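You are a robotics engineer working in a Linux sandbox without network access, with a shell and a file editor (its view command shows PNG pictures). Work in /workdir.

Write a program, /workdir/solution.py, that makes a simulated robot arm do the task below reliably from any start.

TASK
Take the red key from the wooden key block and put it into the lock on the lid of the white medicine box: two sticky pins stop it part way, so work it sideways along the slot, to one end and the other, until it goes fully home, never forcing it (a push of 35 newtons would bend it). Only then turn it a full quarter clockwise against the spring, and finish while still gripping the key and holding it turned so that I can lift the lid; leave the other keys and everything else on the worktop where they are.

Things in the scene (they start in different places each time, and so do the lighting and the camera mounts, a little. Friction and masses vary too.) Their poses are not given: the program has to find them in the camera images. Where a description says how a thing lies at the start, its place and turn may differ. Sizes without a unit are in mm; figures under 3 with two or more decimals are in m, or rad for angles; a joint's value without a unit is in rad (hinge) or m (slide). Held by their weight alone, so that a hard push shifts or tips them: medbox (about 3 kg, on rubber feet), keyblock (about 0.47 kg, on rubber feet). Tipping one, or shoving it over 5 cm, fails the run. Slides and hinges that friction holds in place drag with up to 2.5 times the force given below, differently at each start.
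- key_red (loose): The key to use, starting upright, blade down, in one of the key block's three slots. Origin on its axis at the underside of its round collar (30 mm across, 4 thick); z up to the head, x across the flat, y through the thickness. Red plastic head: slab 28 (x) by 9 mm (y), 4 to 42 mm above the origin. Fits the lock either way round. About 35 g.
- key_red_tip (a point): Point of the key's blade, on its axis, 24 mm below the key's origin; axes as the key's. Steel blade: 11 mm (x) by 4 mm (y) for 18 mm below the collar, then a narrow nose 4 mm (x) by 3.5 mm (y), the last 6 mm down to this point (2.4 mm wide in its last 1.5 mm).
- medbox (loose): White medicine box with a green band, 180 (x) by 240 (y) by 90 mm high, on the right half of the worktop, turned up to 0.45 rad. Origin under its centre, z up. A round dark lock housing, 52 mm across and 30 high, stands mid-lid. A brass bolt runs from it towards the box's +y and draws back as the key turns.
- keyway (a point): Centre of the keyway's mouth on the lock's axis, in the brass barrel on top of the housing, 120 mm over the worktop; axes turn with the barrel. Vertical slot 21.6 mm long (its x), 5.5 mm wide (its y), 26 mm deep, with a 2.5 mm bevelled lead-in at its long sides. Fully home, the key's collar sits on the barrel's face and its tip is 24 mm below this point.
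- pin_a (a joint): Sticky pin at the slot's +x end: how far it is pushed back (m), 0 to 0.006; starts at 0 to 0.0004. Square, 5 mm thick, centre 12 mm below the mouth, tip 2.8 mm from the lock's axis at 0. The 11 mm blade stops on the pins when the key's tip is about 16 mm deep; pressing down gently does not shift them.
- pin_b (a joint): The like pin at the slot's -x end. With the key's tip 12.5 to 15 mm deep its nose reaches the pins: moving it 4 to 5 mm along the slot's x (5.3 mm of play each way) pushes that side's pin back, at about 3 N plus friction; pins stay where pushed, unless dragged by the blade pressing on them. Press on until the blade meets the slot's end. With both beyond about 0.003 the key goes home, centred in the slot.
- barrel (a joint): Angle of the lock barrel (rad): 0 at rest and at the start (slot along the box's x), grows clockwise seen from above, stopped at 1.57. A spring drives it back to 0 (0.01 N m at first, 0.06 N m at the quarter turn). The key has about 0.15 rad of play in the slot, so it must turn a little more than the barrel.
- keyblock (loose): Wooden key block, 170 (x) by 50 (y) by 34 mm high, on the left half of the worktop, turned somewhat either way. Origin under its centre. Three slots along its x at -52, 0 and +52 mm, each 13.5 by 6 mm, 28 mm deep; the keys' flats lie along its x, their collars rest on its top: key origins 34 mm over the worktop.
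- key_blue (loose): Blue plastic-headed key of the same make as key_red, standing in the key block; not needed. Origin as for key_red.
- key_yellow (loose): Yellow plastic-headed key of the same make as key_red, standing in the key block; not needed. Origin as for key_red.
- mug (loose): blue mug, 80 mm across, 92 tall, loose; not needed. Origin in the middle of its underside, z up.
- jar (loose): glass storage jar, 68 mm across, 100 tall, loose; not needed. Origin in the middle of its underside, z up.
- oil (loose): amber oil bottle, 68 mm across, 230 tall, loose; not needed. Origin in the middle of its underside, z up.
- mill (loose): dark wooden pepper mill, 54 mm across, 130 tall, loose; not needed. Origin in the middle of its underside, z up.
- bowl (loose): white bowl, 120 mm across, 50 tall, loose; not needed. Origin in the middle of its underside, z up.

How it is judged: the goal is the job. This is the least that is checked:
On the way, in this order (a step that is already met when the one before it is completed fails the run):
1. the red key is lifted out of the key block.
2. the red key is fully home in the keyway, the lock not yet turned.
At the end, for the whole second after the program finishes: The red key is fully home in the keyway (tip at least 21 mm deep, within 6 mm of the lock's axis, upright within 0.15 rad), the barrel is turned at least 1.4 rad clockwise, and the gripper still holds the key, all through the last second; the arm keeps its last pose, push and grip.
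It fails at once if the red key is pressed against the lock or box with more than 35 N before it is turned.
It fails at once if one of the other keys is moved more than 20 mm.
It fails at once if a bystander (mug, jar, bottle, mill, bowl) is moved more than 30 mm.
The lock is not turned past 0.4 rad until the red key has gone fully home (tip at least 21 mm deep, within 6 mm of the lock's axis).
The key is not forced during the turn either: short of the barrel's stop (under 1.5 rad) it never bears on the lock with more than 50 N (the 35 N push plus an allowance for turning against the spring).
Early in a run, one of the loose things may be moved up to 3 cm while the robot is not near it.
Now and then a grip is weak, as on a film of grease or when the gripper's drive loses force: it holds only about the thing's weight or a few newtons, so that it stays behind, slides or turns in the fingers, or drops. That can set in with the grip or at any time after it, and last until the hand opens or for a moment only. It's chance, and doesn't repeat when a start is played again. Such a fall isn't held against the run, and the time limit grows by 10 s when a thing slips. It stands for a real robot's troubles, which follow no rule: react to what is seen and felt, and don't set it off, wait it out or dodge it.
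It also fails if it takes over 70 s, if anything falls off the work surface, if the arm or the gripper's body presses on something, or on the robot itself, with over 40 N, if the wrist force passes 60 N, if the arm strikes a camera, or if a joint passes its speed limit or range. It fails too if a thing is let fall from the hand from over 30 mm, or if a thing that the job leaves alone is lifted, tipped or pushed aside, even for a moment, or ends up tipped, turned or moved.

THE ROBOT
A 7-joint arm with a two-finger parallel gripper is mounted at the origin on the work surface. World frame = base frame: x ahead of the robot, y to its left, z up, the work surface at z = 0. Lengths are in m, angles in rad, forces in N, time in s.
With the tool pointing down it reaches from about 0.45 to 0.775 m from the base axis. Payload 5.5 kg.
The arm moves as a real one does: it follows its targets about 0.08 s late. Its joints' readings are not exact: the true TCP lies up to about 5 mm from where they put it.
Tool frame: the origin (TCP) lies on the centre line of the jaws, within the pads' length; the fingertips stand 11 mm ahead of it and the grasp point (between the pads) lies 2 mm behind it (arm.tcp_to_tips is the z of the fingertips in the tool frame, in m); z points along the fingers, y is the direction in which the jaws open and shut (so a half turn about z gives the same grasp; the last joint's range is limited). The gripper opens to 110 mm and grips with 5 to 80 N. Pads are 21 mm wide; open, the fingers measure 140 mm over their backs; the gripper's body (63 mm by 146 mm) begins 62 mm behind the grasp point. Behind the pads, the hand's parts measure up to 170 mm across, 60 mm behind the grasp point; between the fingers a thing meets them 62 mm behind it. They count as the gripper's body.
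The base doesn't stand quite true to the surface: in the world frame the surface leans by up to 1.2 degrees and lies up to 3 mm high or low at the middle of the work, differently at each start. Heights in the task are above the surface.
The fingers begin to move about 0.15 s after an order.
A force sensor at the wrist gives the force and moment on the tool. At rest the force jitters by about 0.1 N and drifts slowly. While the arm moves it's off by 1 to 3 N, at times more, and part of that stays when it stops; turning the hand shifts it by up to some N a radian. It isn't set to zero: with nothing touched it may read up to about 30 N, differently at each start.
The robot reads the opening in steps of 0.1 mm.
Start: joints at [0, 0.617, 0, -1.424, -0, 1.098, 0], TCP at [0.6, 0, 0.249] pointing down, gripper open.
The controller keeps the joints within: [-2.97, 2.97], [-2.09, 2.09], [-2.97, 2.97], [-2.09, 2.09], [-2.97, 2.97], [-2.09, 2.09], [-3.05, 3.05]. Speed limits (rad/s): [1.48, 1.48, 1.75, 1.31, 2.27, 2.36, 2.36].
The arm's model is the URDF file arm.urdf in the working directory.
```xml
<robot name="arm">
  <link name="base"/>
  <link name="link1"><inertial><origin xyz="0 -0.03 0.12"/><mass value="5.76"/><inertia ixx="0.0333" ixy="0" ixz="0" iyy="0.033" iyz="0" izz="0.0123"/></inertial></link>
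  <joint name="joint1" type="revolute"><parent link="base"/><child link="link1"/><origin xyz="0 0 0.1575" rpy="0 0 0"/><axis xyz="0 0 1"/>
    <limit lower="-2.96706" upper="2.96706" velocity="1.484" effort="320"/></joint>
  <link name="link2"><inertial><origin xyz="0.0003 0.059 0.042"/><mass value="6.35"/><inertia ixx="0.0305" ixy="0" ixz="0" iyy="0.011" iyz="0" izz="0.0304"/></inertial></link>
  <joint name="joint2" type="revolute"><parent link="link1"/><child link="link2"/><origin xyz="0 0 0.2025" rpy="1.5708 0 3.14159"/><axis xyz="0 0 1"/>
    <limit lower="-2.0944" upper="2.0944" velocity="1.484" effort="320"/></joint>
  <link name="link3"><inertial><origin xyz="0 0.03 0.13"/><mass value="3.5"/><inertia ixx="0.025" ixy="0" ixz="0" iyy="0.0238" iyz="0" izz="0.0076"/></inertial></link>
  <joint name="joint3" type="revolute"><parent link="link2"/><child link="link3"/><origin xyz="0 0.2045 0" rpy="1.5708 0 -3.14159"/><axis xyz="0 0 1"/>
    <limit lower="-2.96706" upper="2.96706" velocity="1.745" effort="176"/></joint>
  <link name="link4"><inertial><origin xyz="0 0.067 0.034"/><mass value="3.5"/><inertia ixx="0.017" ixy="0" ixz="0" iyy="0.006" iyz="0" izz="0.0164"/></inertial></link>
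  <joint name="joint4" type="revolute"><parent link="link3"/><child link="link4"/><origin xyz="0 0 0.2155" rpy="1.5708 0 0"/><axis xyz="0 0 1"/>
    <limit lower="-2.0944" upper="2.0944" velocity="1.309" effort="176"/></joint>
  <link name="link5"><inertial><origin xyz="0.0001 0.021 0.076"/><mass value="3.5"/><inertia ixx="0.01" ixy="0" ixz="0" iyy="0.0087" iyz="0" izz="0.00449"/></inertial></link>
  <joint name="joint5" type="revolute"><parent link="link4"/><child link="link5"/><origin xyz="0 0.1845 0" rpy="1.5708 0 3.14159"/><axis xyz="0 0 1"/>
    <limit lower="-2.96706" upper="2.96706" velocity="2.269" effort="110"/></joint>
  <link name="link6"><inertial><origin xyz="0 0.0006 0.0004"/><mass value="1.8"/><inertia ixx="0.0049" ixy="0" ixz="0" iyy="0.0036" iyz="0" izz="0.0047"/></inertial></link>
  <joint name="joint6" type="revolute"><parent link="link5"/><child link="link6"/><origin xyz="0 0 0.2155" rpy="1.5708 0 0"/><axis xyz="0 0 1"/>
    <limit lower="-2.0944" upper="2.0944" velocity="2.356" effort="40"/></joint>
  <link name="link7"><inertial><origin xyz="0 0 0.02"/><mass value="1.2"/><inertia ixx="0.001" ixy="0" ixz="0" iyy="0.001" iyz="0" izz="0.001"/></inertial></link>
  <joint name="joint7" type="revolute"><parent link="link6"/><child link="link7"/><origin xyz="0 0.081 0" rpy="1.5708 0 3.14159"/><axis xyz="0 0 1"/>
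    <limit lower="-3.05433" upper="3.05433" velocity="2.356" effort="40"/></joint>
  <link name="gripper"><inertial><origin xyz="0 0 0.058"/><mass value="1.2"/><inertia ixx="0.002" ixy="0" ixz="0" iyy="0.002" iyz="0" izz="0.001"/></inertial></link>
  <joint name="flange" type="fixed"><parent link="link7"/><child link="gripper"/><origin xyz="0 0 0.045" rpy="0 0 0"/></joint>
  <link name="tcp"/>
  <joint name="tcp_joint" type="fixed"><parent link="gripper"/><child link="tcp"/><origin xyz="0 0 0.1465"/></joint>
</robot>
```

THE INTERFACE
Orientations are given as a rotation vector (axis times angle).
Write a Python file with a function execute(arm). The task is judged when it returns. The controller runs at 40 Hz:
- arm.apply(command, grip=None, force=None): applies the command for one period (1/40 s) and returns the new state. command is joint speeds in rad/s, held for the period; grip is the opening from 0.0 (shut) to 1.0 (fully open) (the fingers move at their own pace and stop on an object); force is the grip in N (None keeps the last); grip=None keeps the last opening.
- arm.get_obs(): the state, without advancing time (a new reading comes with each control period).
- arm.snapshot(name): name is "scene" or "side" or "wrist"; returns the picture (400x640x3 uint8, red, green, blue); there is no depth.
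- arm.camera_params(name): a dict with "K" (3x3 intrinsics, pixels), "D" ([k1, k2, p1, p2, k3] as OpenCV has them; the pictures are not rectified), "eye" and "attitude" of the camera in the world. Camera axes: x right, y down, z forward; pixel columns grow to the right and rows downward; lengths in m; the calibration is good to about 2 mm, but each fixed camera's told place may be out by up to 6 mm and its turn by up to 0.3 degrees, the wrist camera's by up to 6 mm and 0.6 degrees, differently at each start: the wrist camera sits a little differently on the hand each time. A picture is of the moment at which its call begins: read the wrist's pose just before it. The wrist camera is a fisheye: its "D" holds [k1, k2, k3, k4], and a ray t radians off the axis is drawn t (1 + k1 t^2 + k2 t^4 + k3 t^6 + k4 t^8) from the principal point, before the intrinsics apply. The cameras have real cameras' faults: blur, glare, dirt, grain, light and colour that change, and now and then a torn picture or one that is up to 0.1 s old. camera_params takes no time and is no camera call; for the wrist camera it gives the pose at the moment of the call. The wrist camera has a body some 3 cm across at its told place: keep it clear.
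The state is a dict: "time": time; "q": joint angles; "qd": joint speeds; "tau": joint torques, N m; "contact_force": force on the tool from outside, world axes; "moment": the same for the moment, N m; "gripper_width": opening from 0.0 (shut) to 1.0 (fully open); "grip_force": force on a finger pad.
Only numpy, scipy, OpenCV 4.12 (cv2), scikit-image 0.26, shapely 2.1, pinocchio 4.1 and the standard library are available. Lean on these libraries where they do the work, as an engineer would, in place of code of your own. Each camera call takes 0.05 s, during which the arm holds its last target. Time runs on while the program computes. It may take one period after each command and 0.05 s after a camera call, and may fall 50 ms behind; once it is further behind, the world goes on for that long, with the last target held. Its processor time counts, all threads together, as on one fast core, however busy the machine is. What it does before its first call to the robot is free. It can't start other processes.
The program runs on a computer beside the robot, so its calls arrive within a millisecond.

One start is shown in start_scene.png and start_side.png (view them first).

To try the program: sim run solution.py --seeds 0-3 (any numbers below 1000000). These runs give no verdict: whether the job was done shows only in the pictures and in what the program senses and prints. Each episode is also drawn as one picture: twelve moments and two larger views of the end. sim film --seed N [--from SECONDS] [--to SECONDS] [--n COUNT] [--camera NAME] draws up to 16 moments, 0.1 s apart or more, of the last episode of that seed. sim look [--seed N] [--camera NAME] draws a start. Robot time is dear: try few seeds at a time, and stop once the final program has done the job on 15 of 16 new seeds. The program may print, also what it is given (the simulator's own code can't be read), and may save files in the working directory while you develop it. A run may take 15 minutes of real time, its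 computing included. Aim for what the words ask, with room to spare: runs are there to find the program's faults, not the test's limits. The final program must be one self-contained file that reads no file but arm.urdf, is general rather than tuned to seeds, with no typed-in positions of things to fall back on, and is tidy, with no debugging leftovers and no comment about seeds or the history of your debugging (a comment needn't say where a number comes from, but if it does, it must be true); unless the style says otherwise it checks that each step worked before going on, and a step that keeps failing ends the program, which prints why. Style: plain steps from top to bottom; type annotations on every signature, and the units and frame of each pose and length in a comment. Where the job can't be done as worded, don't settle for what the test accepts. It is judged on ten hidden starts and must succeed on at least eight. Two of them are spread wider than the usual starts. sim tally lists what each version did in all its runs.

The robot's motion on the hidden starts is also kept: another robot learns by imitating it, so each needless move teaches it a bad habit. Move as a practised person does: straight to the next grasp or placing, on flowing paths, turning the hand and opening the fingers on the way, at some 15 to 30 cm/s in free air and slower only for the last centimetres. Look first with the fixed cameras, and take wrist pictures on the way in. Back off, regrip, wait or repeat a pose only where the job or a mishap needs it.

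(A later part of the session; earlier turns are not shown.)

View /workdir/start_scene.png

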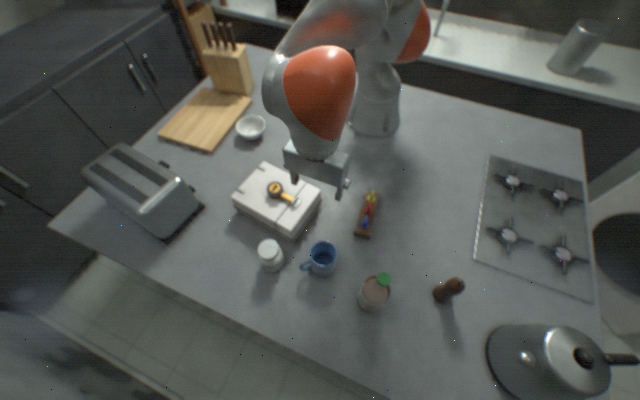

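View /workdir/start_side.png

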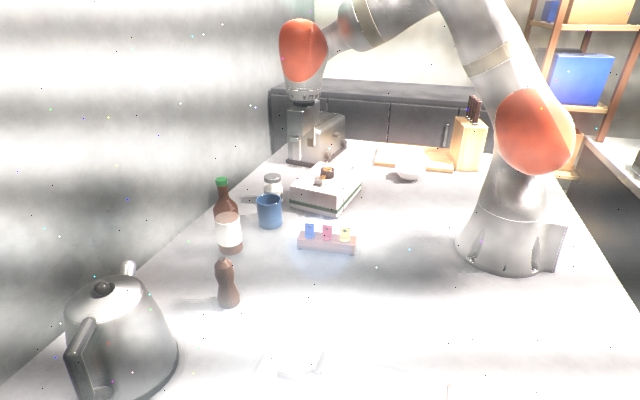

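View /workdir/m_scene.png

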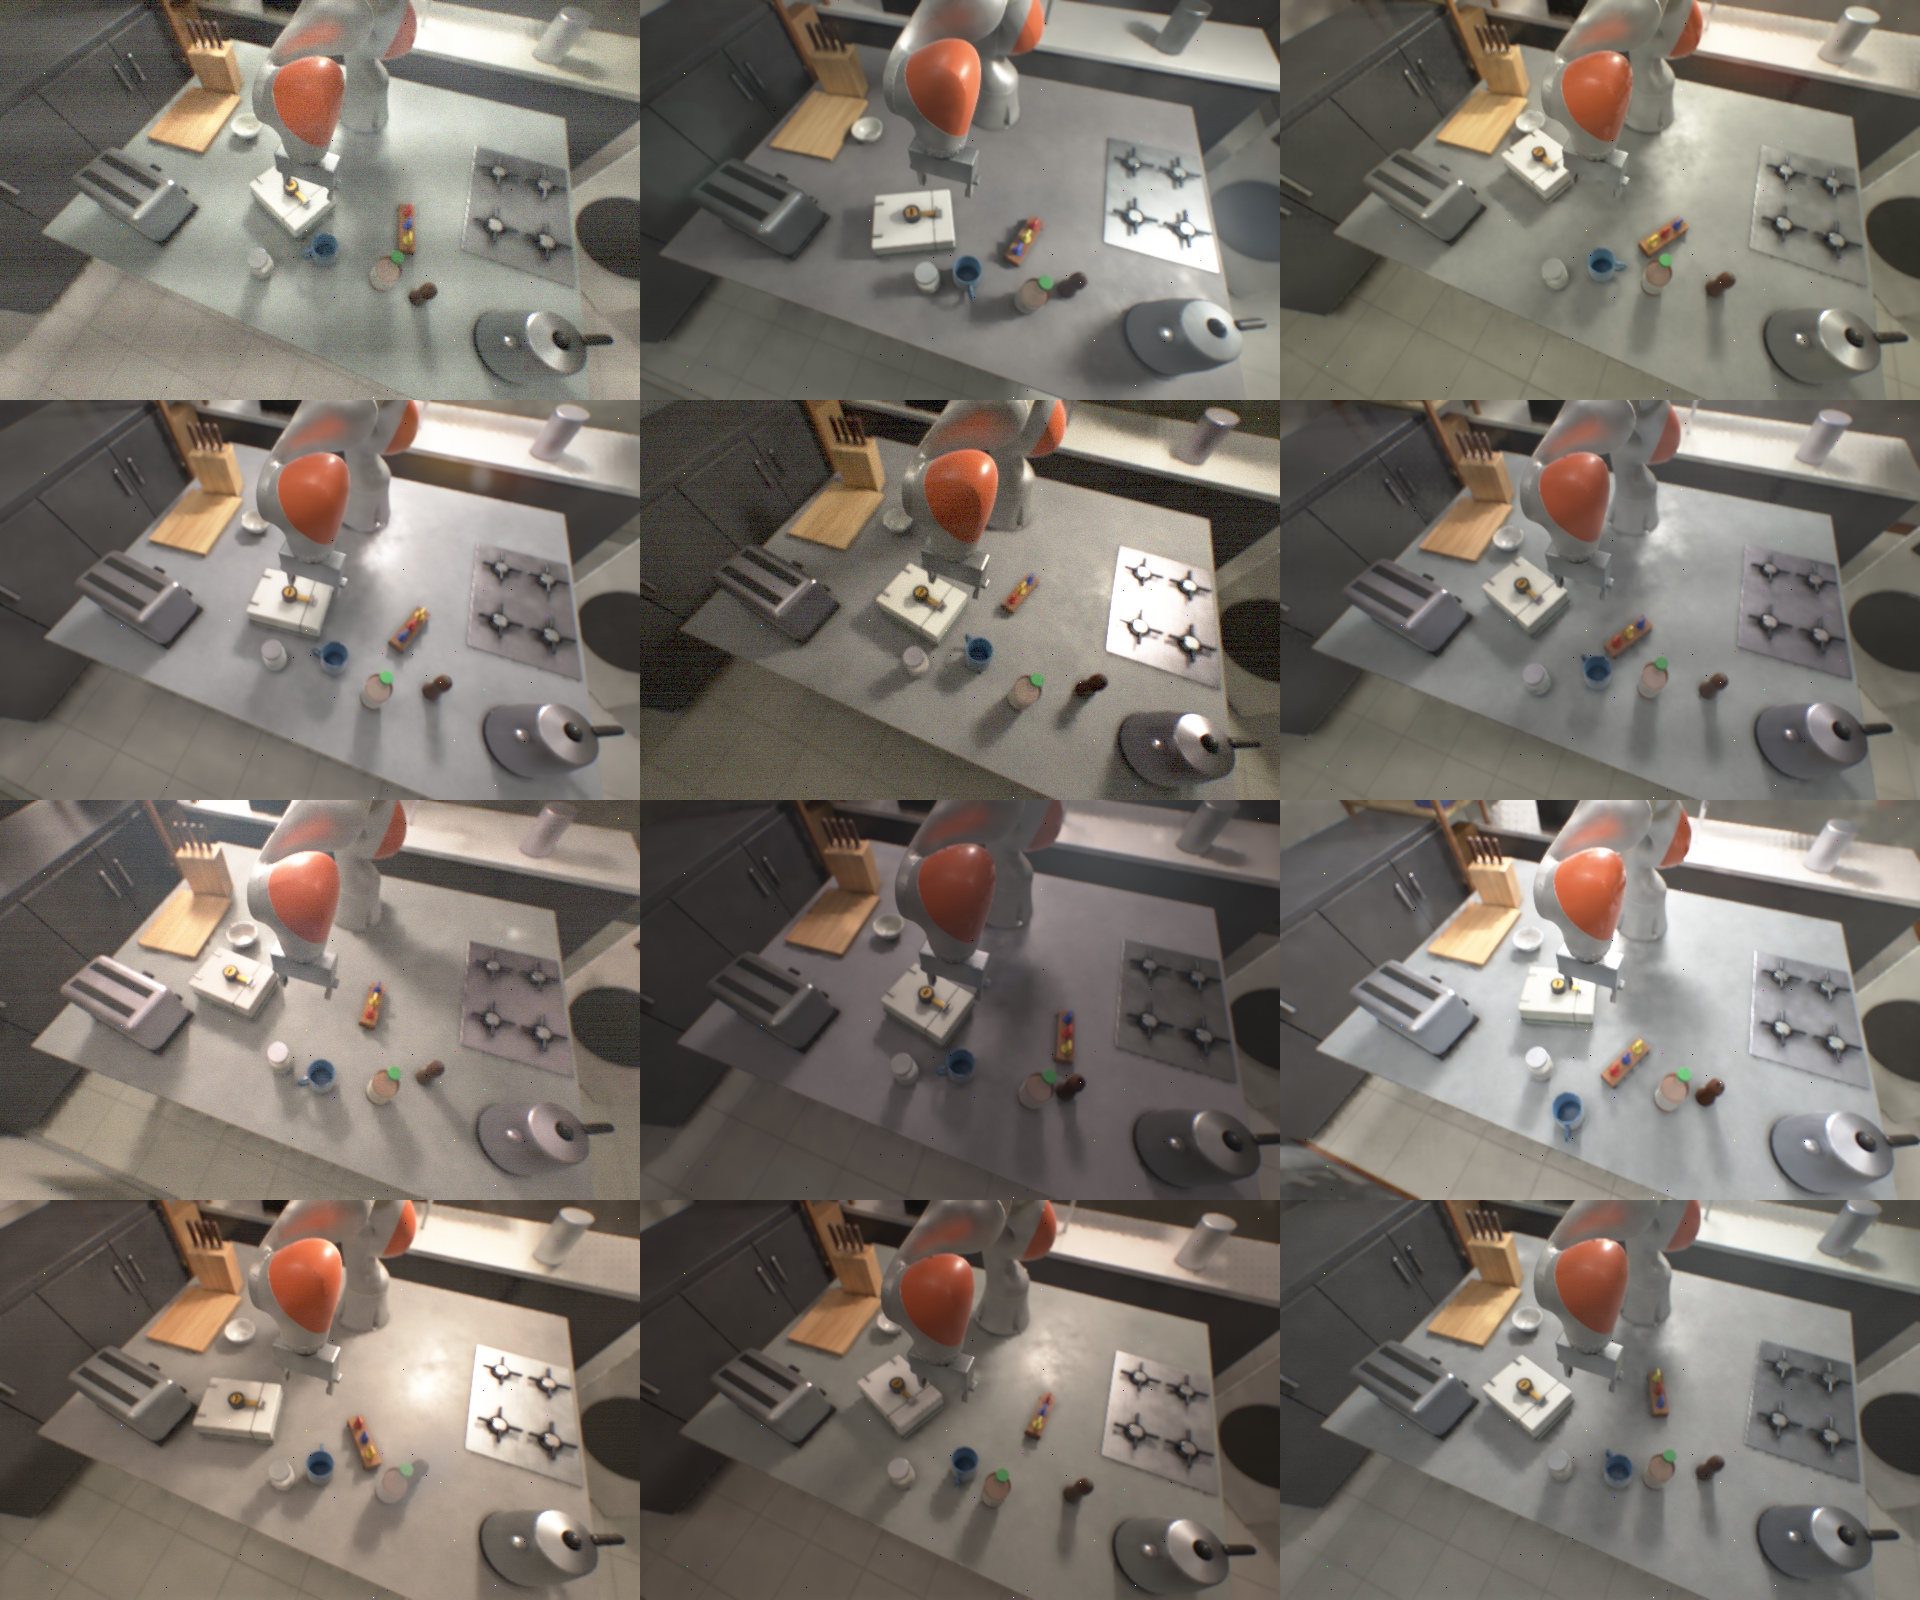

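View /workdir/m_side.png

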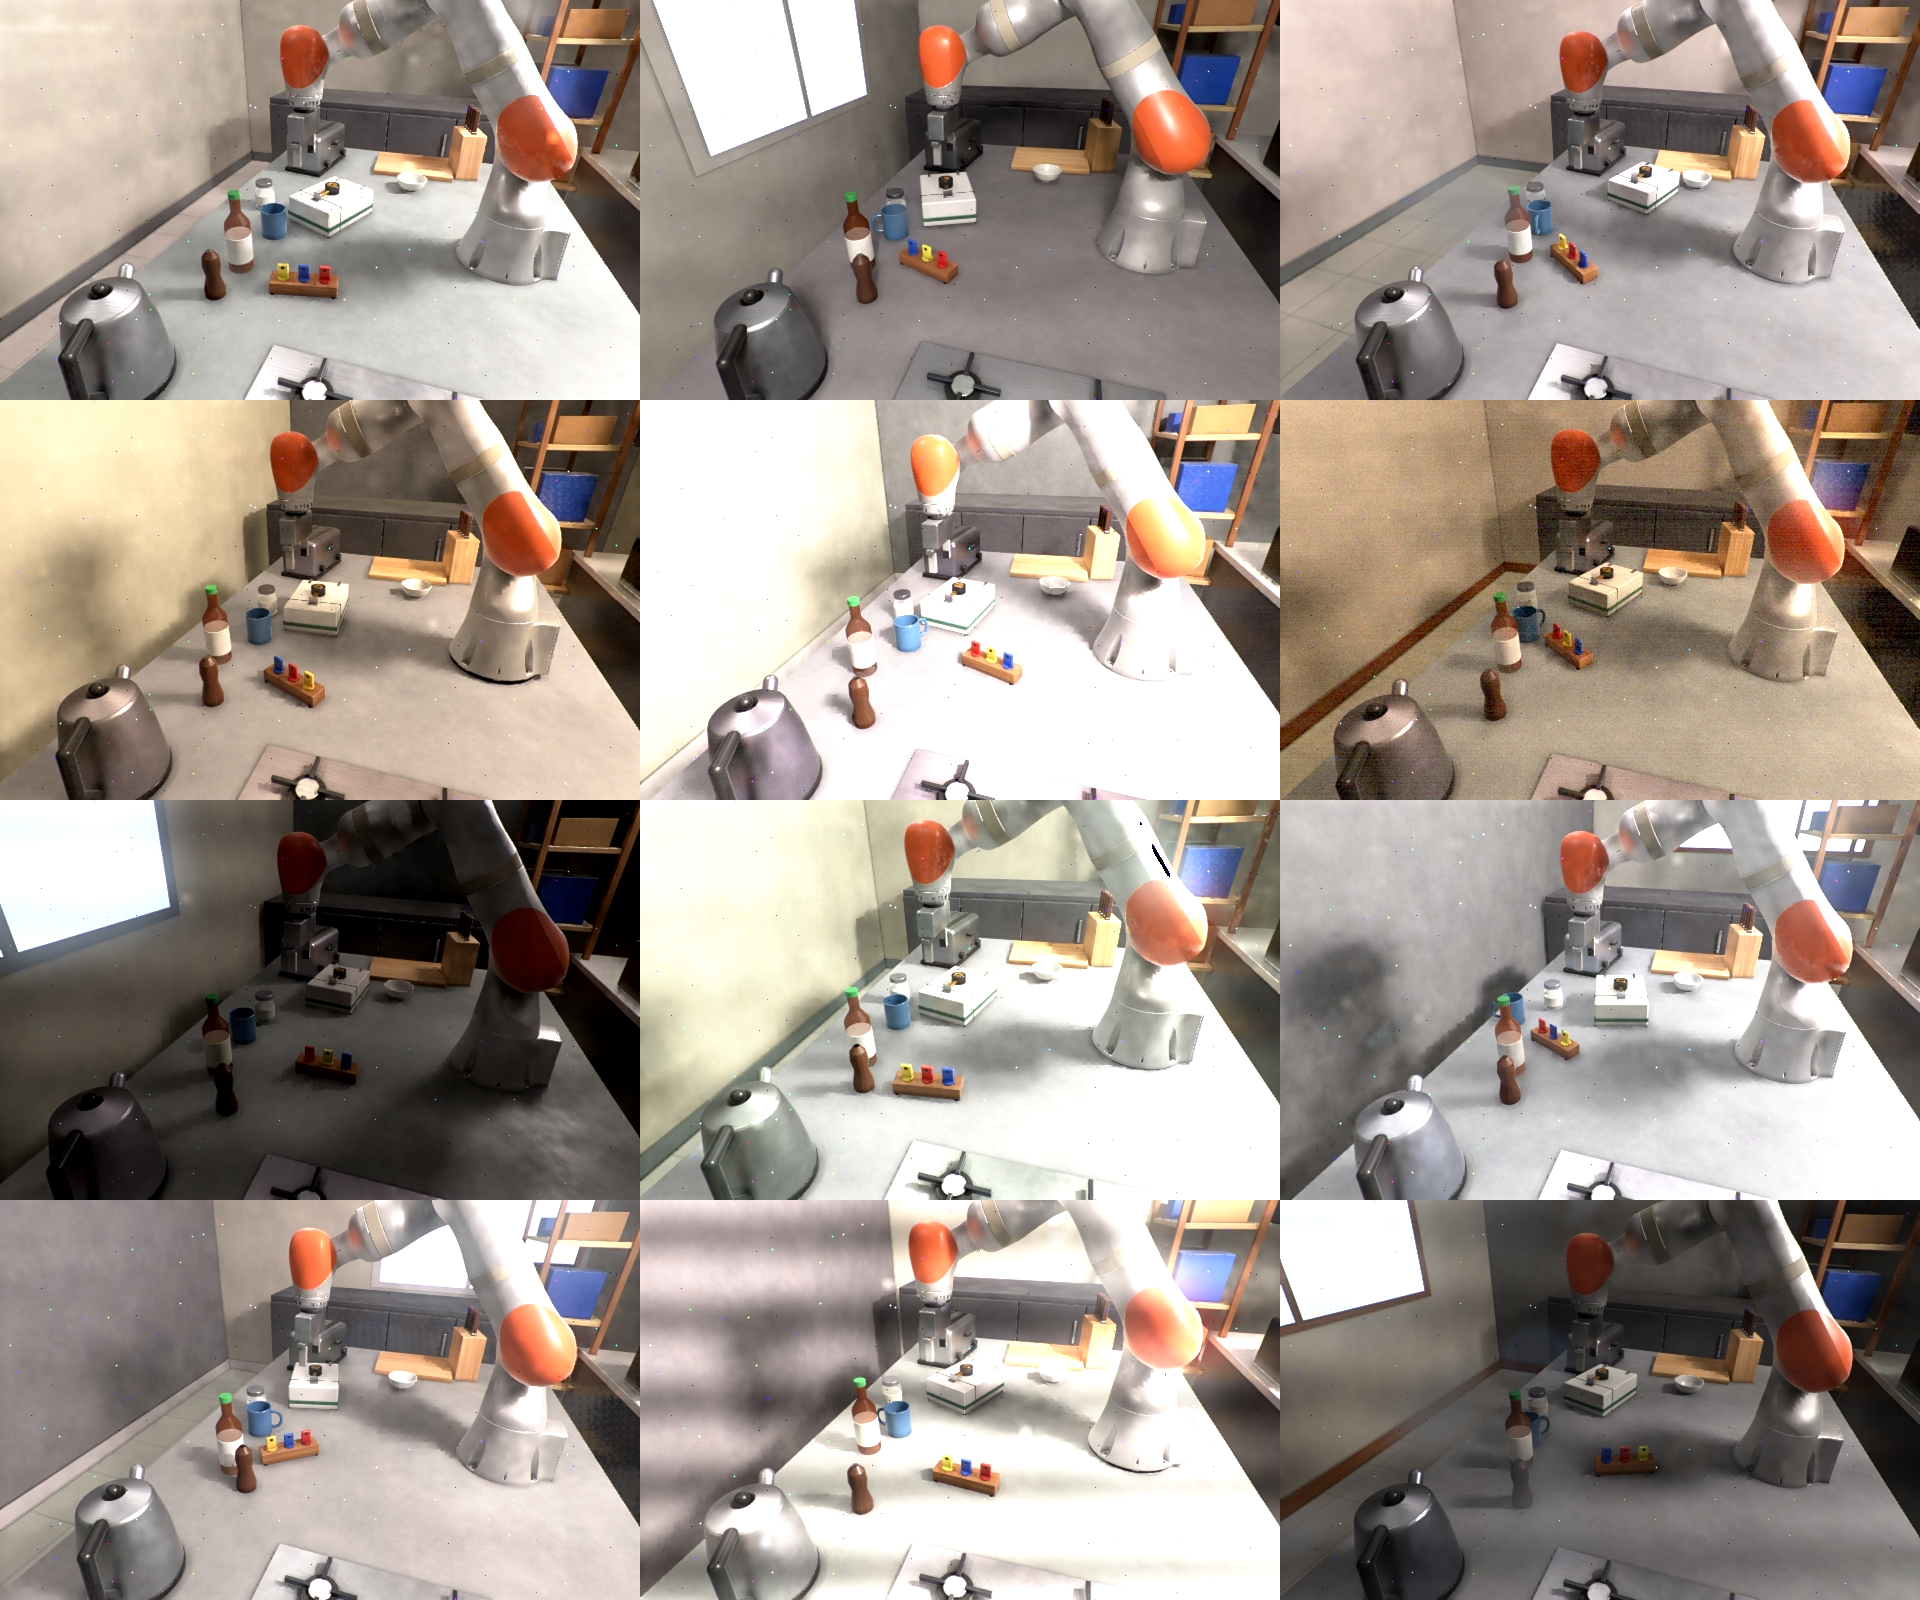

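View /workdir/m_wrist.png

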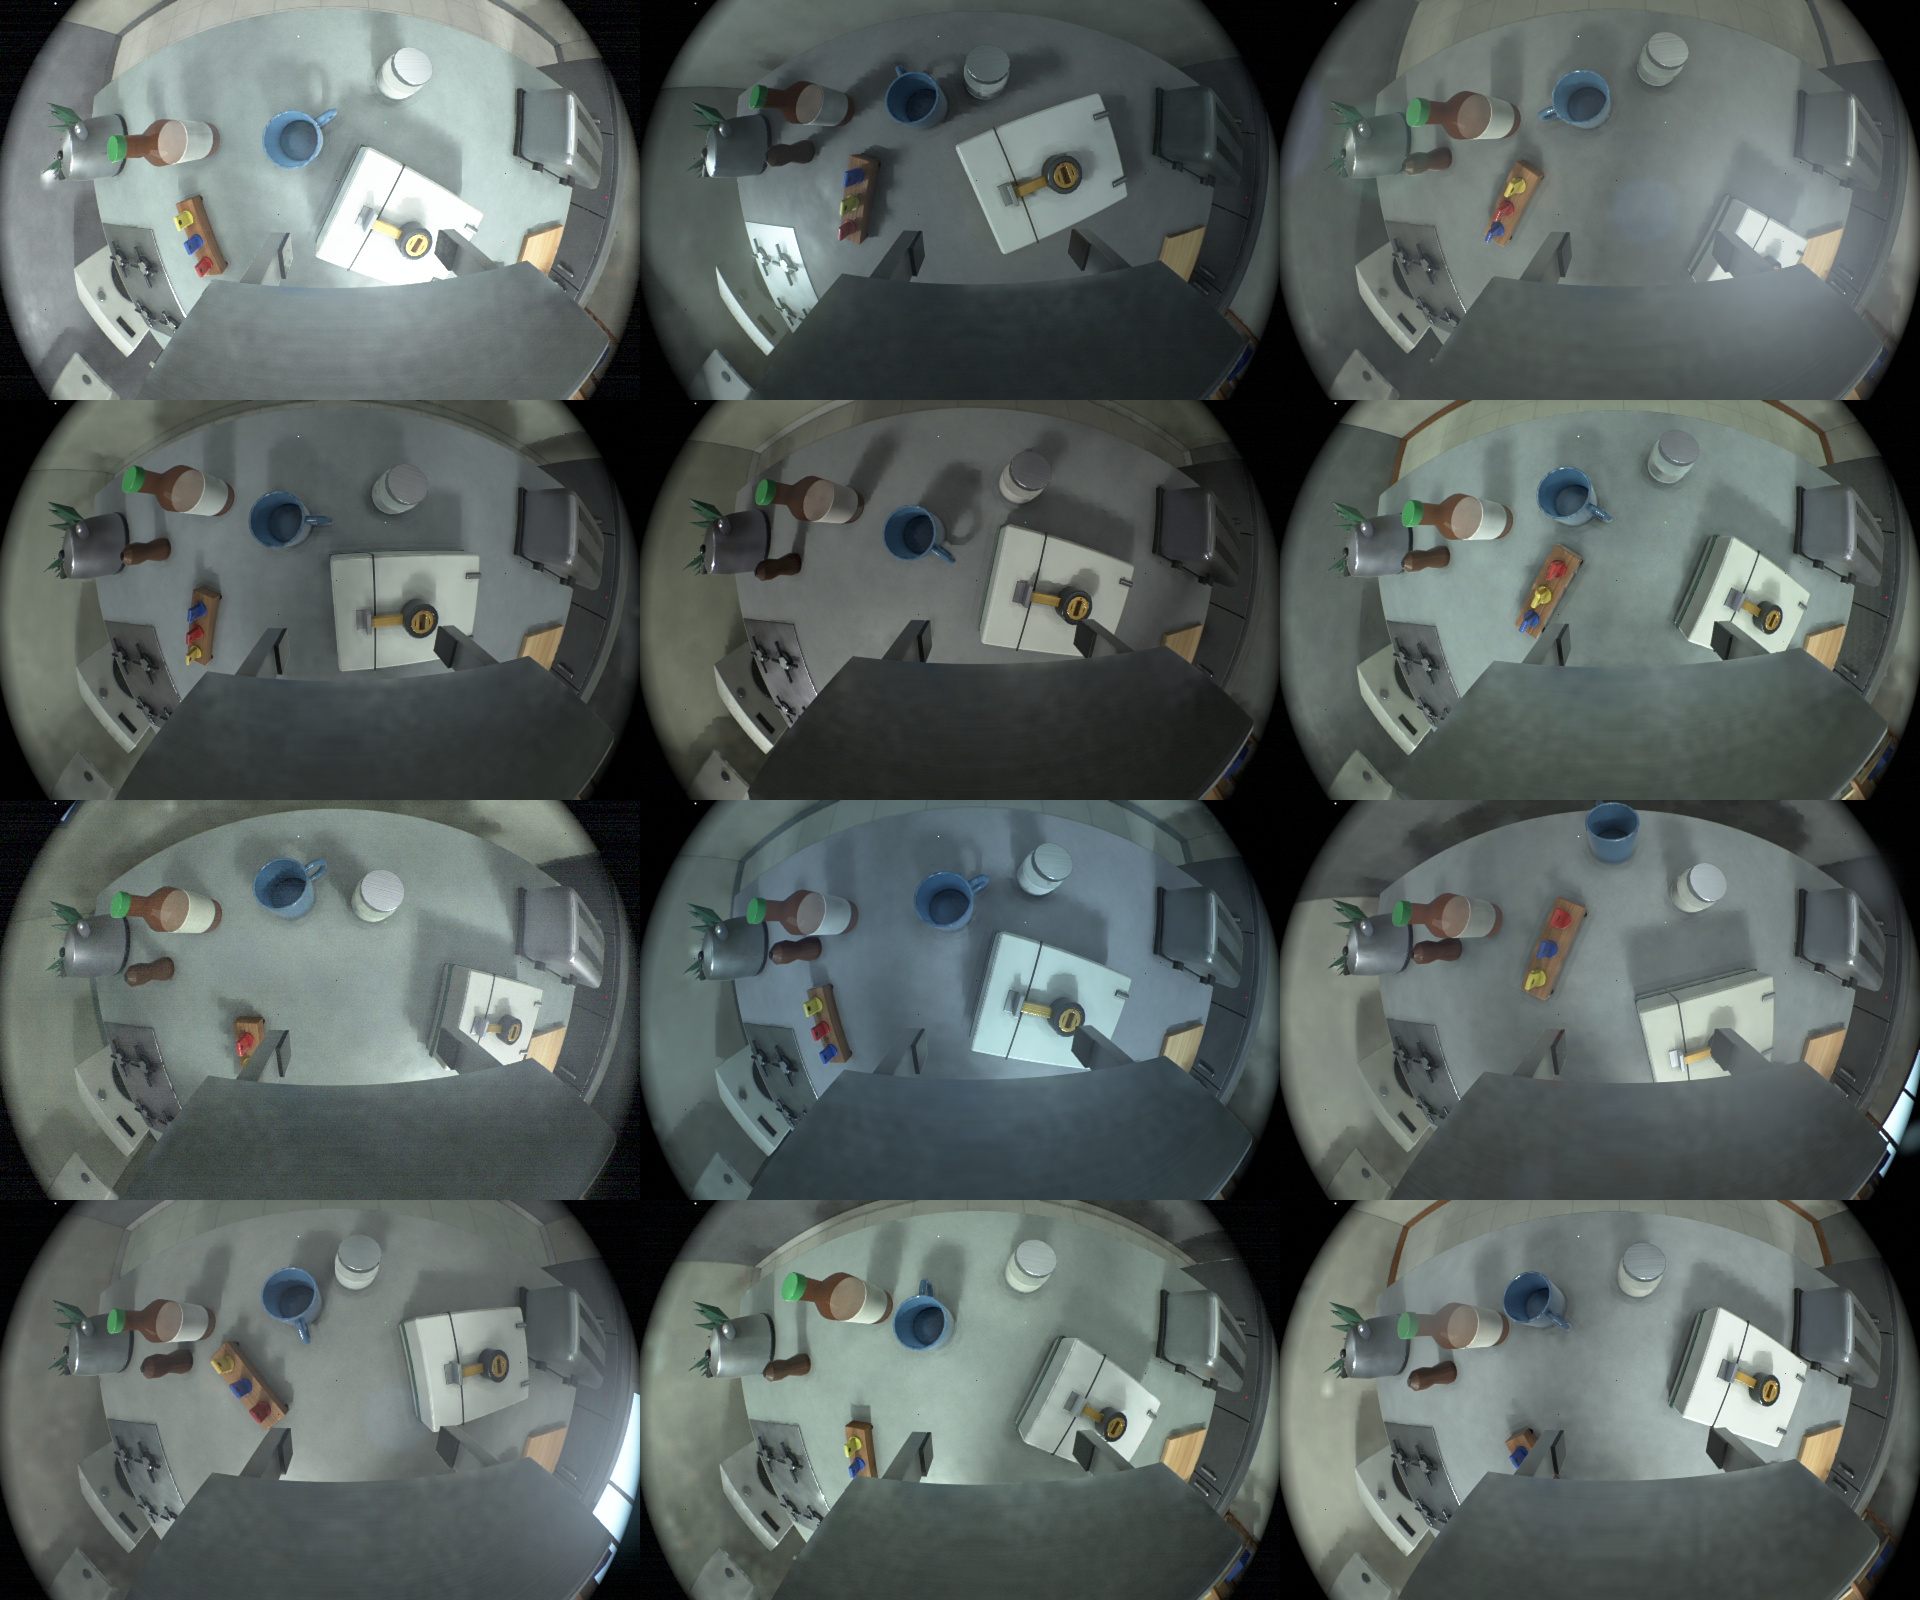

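```bash
cd /workdir; cat > z.py <<'E'
import pickle,glob,cv2,numpy as np
fs=sorted(glob.glob('d/start_*.pkl'))
R=[pickle.load(open(f,'rb')) for f in fs]
ims=[cv2.resize(np.clip(255*(R[i]['wrist'][1][0][200:310,190:560,::-1]/255.)**.6,0,255).astype('u1'),None,fx=5,fy=5,interpolation=cv2.INTER_CUBIC) for i in (0,3,7)]
cv2.imwrite('z.png',np.vstack(ims))
import pinocchio as pin
m=pin.buildModelFromUrdf('arm.urdf');d=m.createData()
pin.framesForwardKinematics(m,d,R[0]['obs']['q']);T=d.oMf[m.getFrameId('tcp')];print(T)
p=R[0]['wrist'][0];C=pin.SE3(pin.exp3(p['attitude']),p['eye']);print(T.inverse()*C)
E
python3 z.py
```

View /workdir/z.png

```text
  R =
  -0.999999  1.0982e-05  0.00161988
1.09995e-05           1 1.08236e-05
-0.00161988 1.08414e-05   -0.999999
  p =    0.600015 3.06484e-06    0.248512

  R =
 1.03309e-05     0.963186     0.268836
          -1  4.98959e-05 -0.000140339
-0.000148586    -0.268836     0.963186
  p = -0.068689 0.0196267 -0.127217
```

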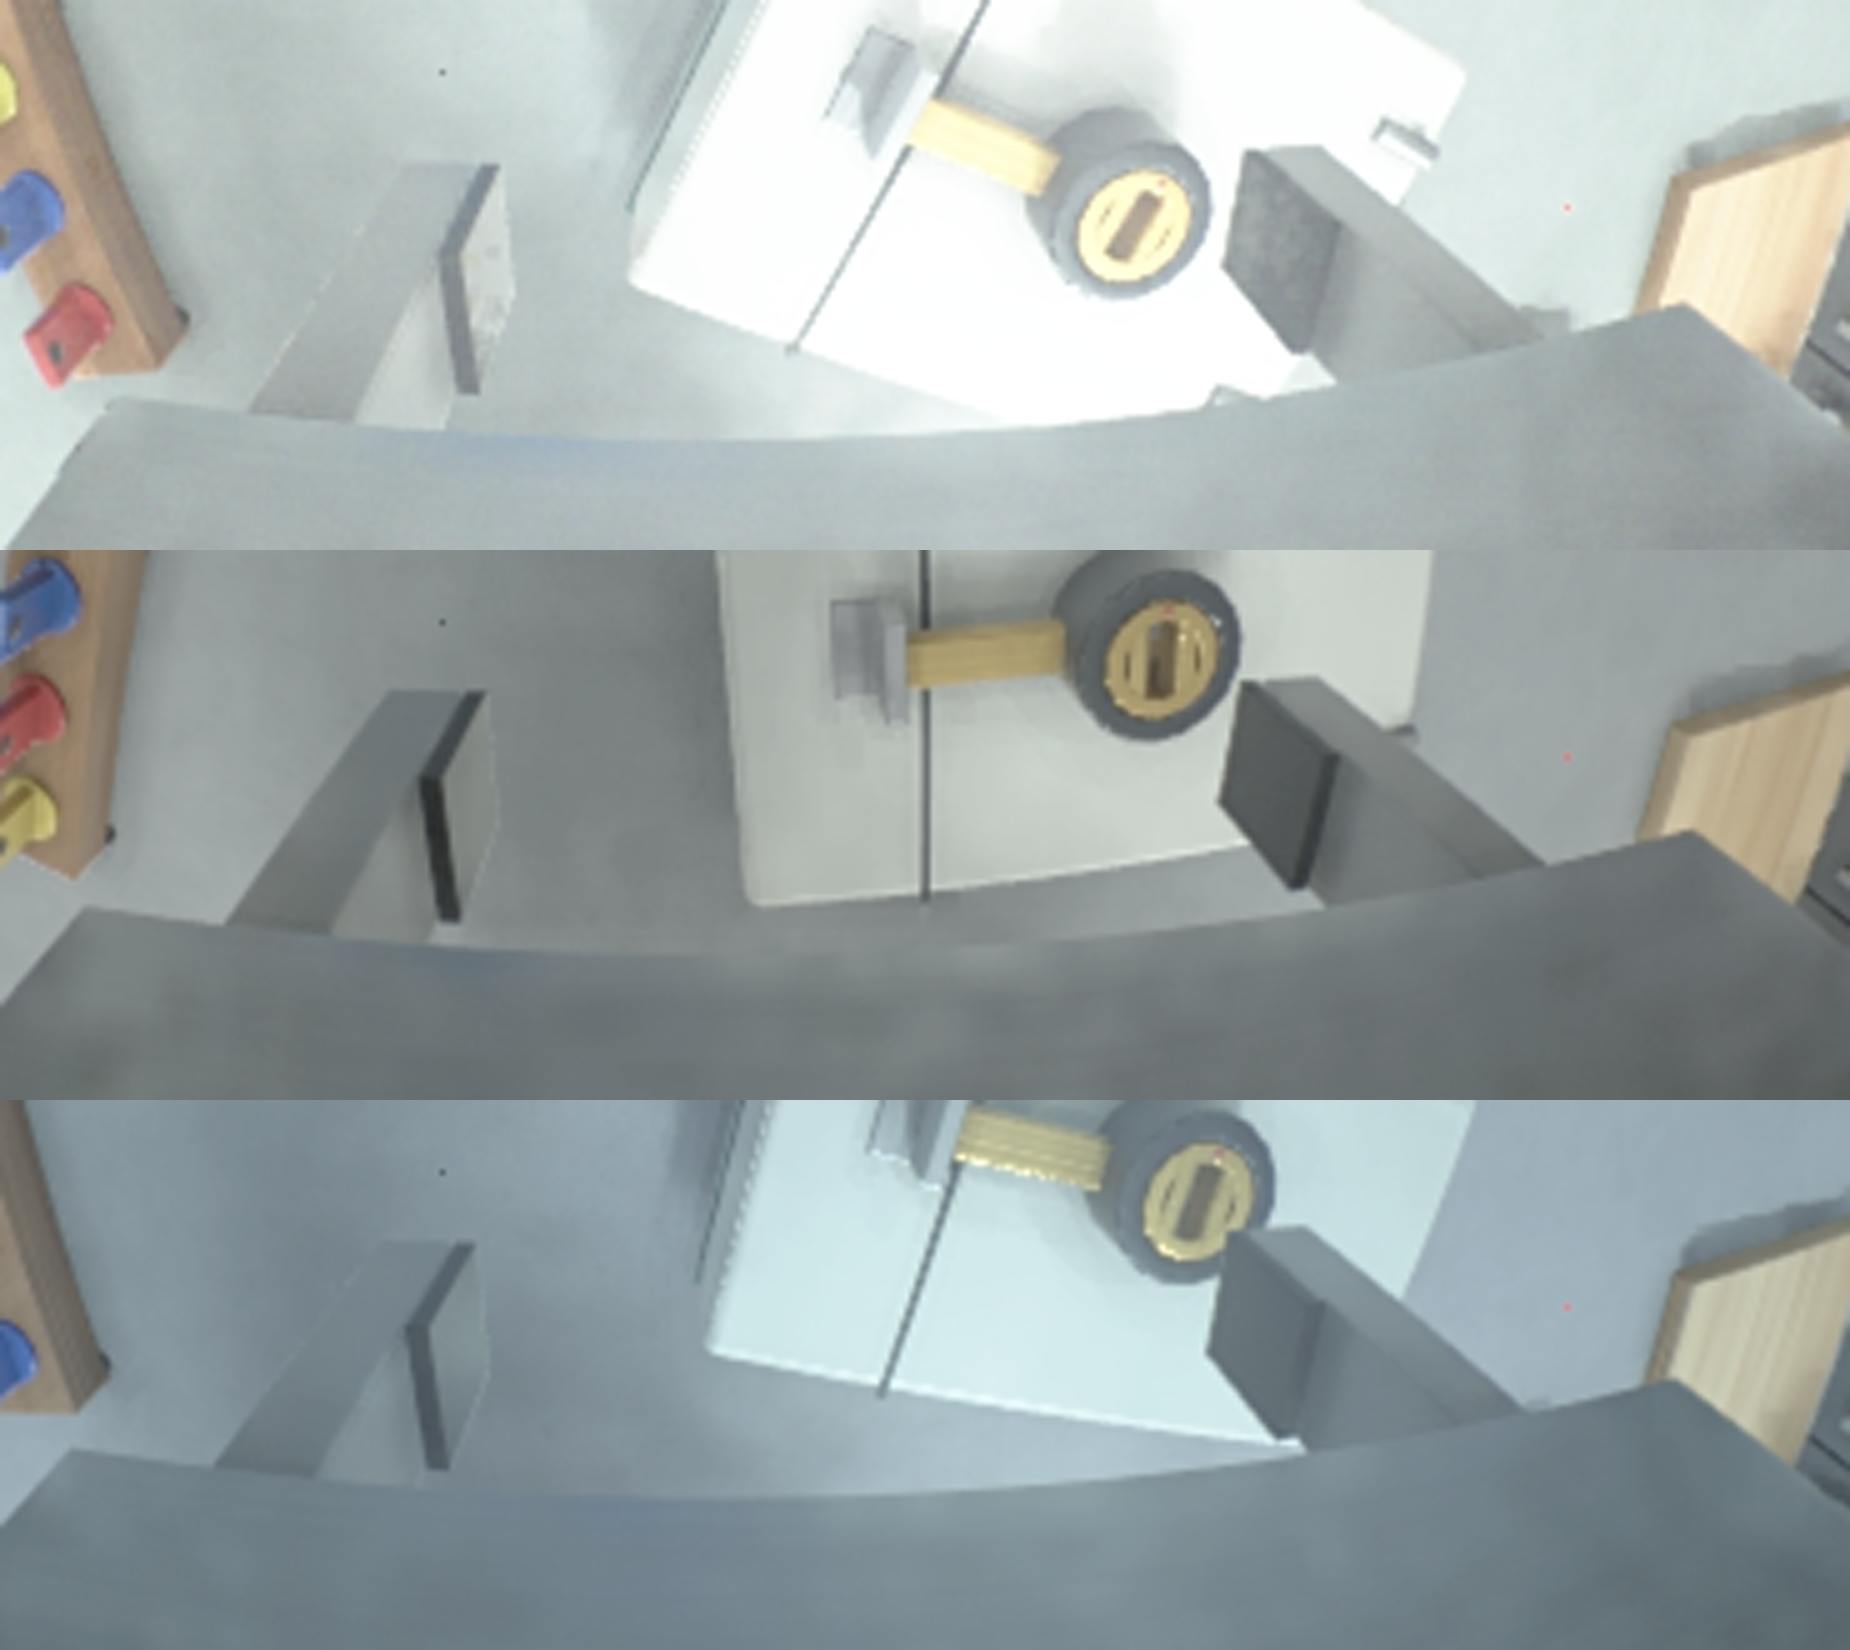

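```bash
cd /workdir; cat > rect.py <<'E'
import pickle,glob,cv2,numpy as np
from scipy.spatial.transform import Rotation as Ro
fs=sorted(glob.glob('d/start_*.pkl'))
R=[pickle.load(open(f,'rb')) for f in fs]
def proj(p,P):
    Rm=Ro.from_rotvec(p['attitude']).as_matrix()
    c=(P.reshape(-1,3)-p['eye'])@Rm
    return cv2.projectPoints(c,np.zeros(3),np.zeros(3),p['K'],p['D'])[0].reshape(P.shape[:-1]+(2,)).astype('f4')
rows=[]
for n in ['scene','side']:
  ims=[]
  for r in R:
    X,Y=np.meshgrid(np.arange(.9,.3,-.0016),np.arange(.45,-.45,-.0016),indexing='ij')
    Z=np.where(Y>0,.057,.12)
    im=cv2.remap(r[n][1][0],proj(r[n][0],np.stack([X,Y,Z],-1)),None,cv2.INTER_CUBIC)[:,:,::-1].copy()
    for x in np.arange(.4,.9,.1):
      for y in np.arange(-.4,.45,.1): cv2.circle(im,(int((.45-y)/.0016),int((.9-x)/.0016)),1,(0,255,0),-1)
    ims.append(im)
  cv2.imwrite(f'm_{n}.png',np.vstack([np.hstack(ims[i:i+3]) for i in range(0,12,3)]))
E
python3 rect.py
```

View /workdir/m_scene.png

View /workdir/m_side.png

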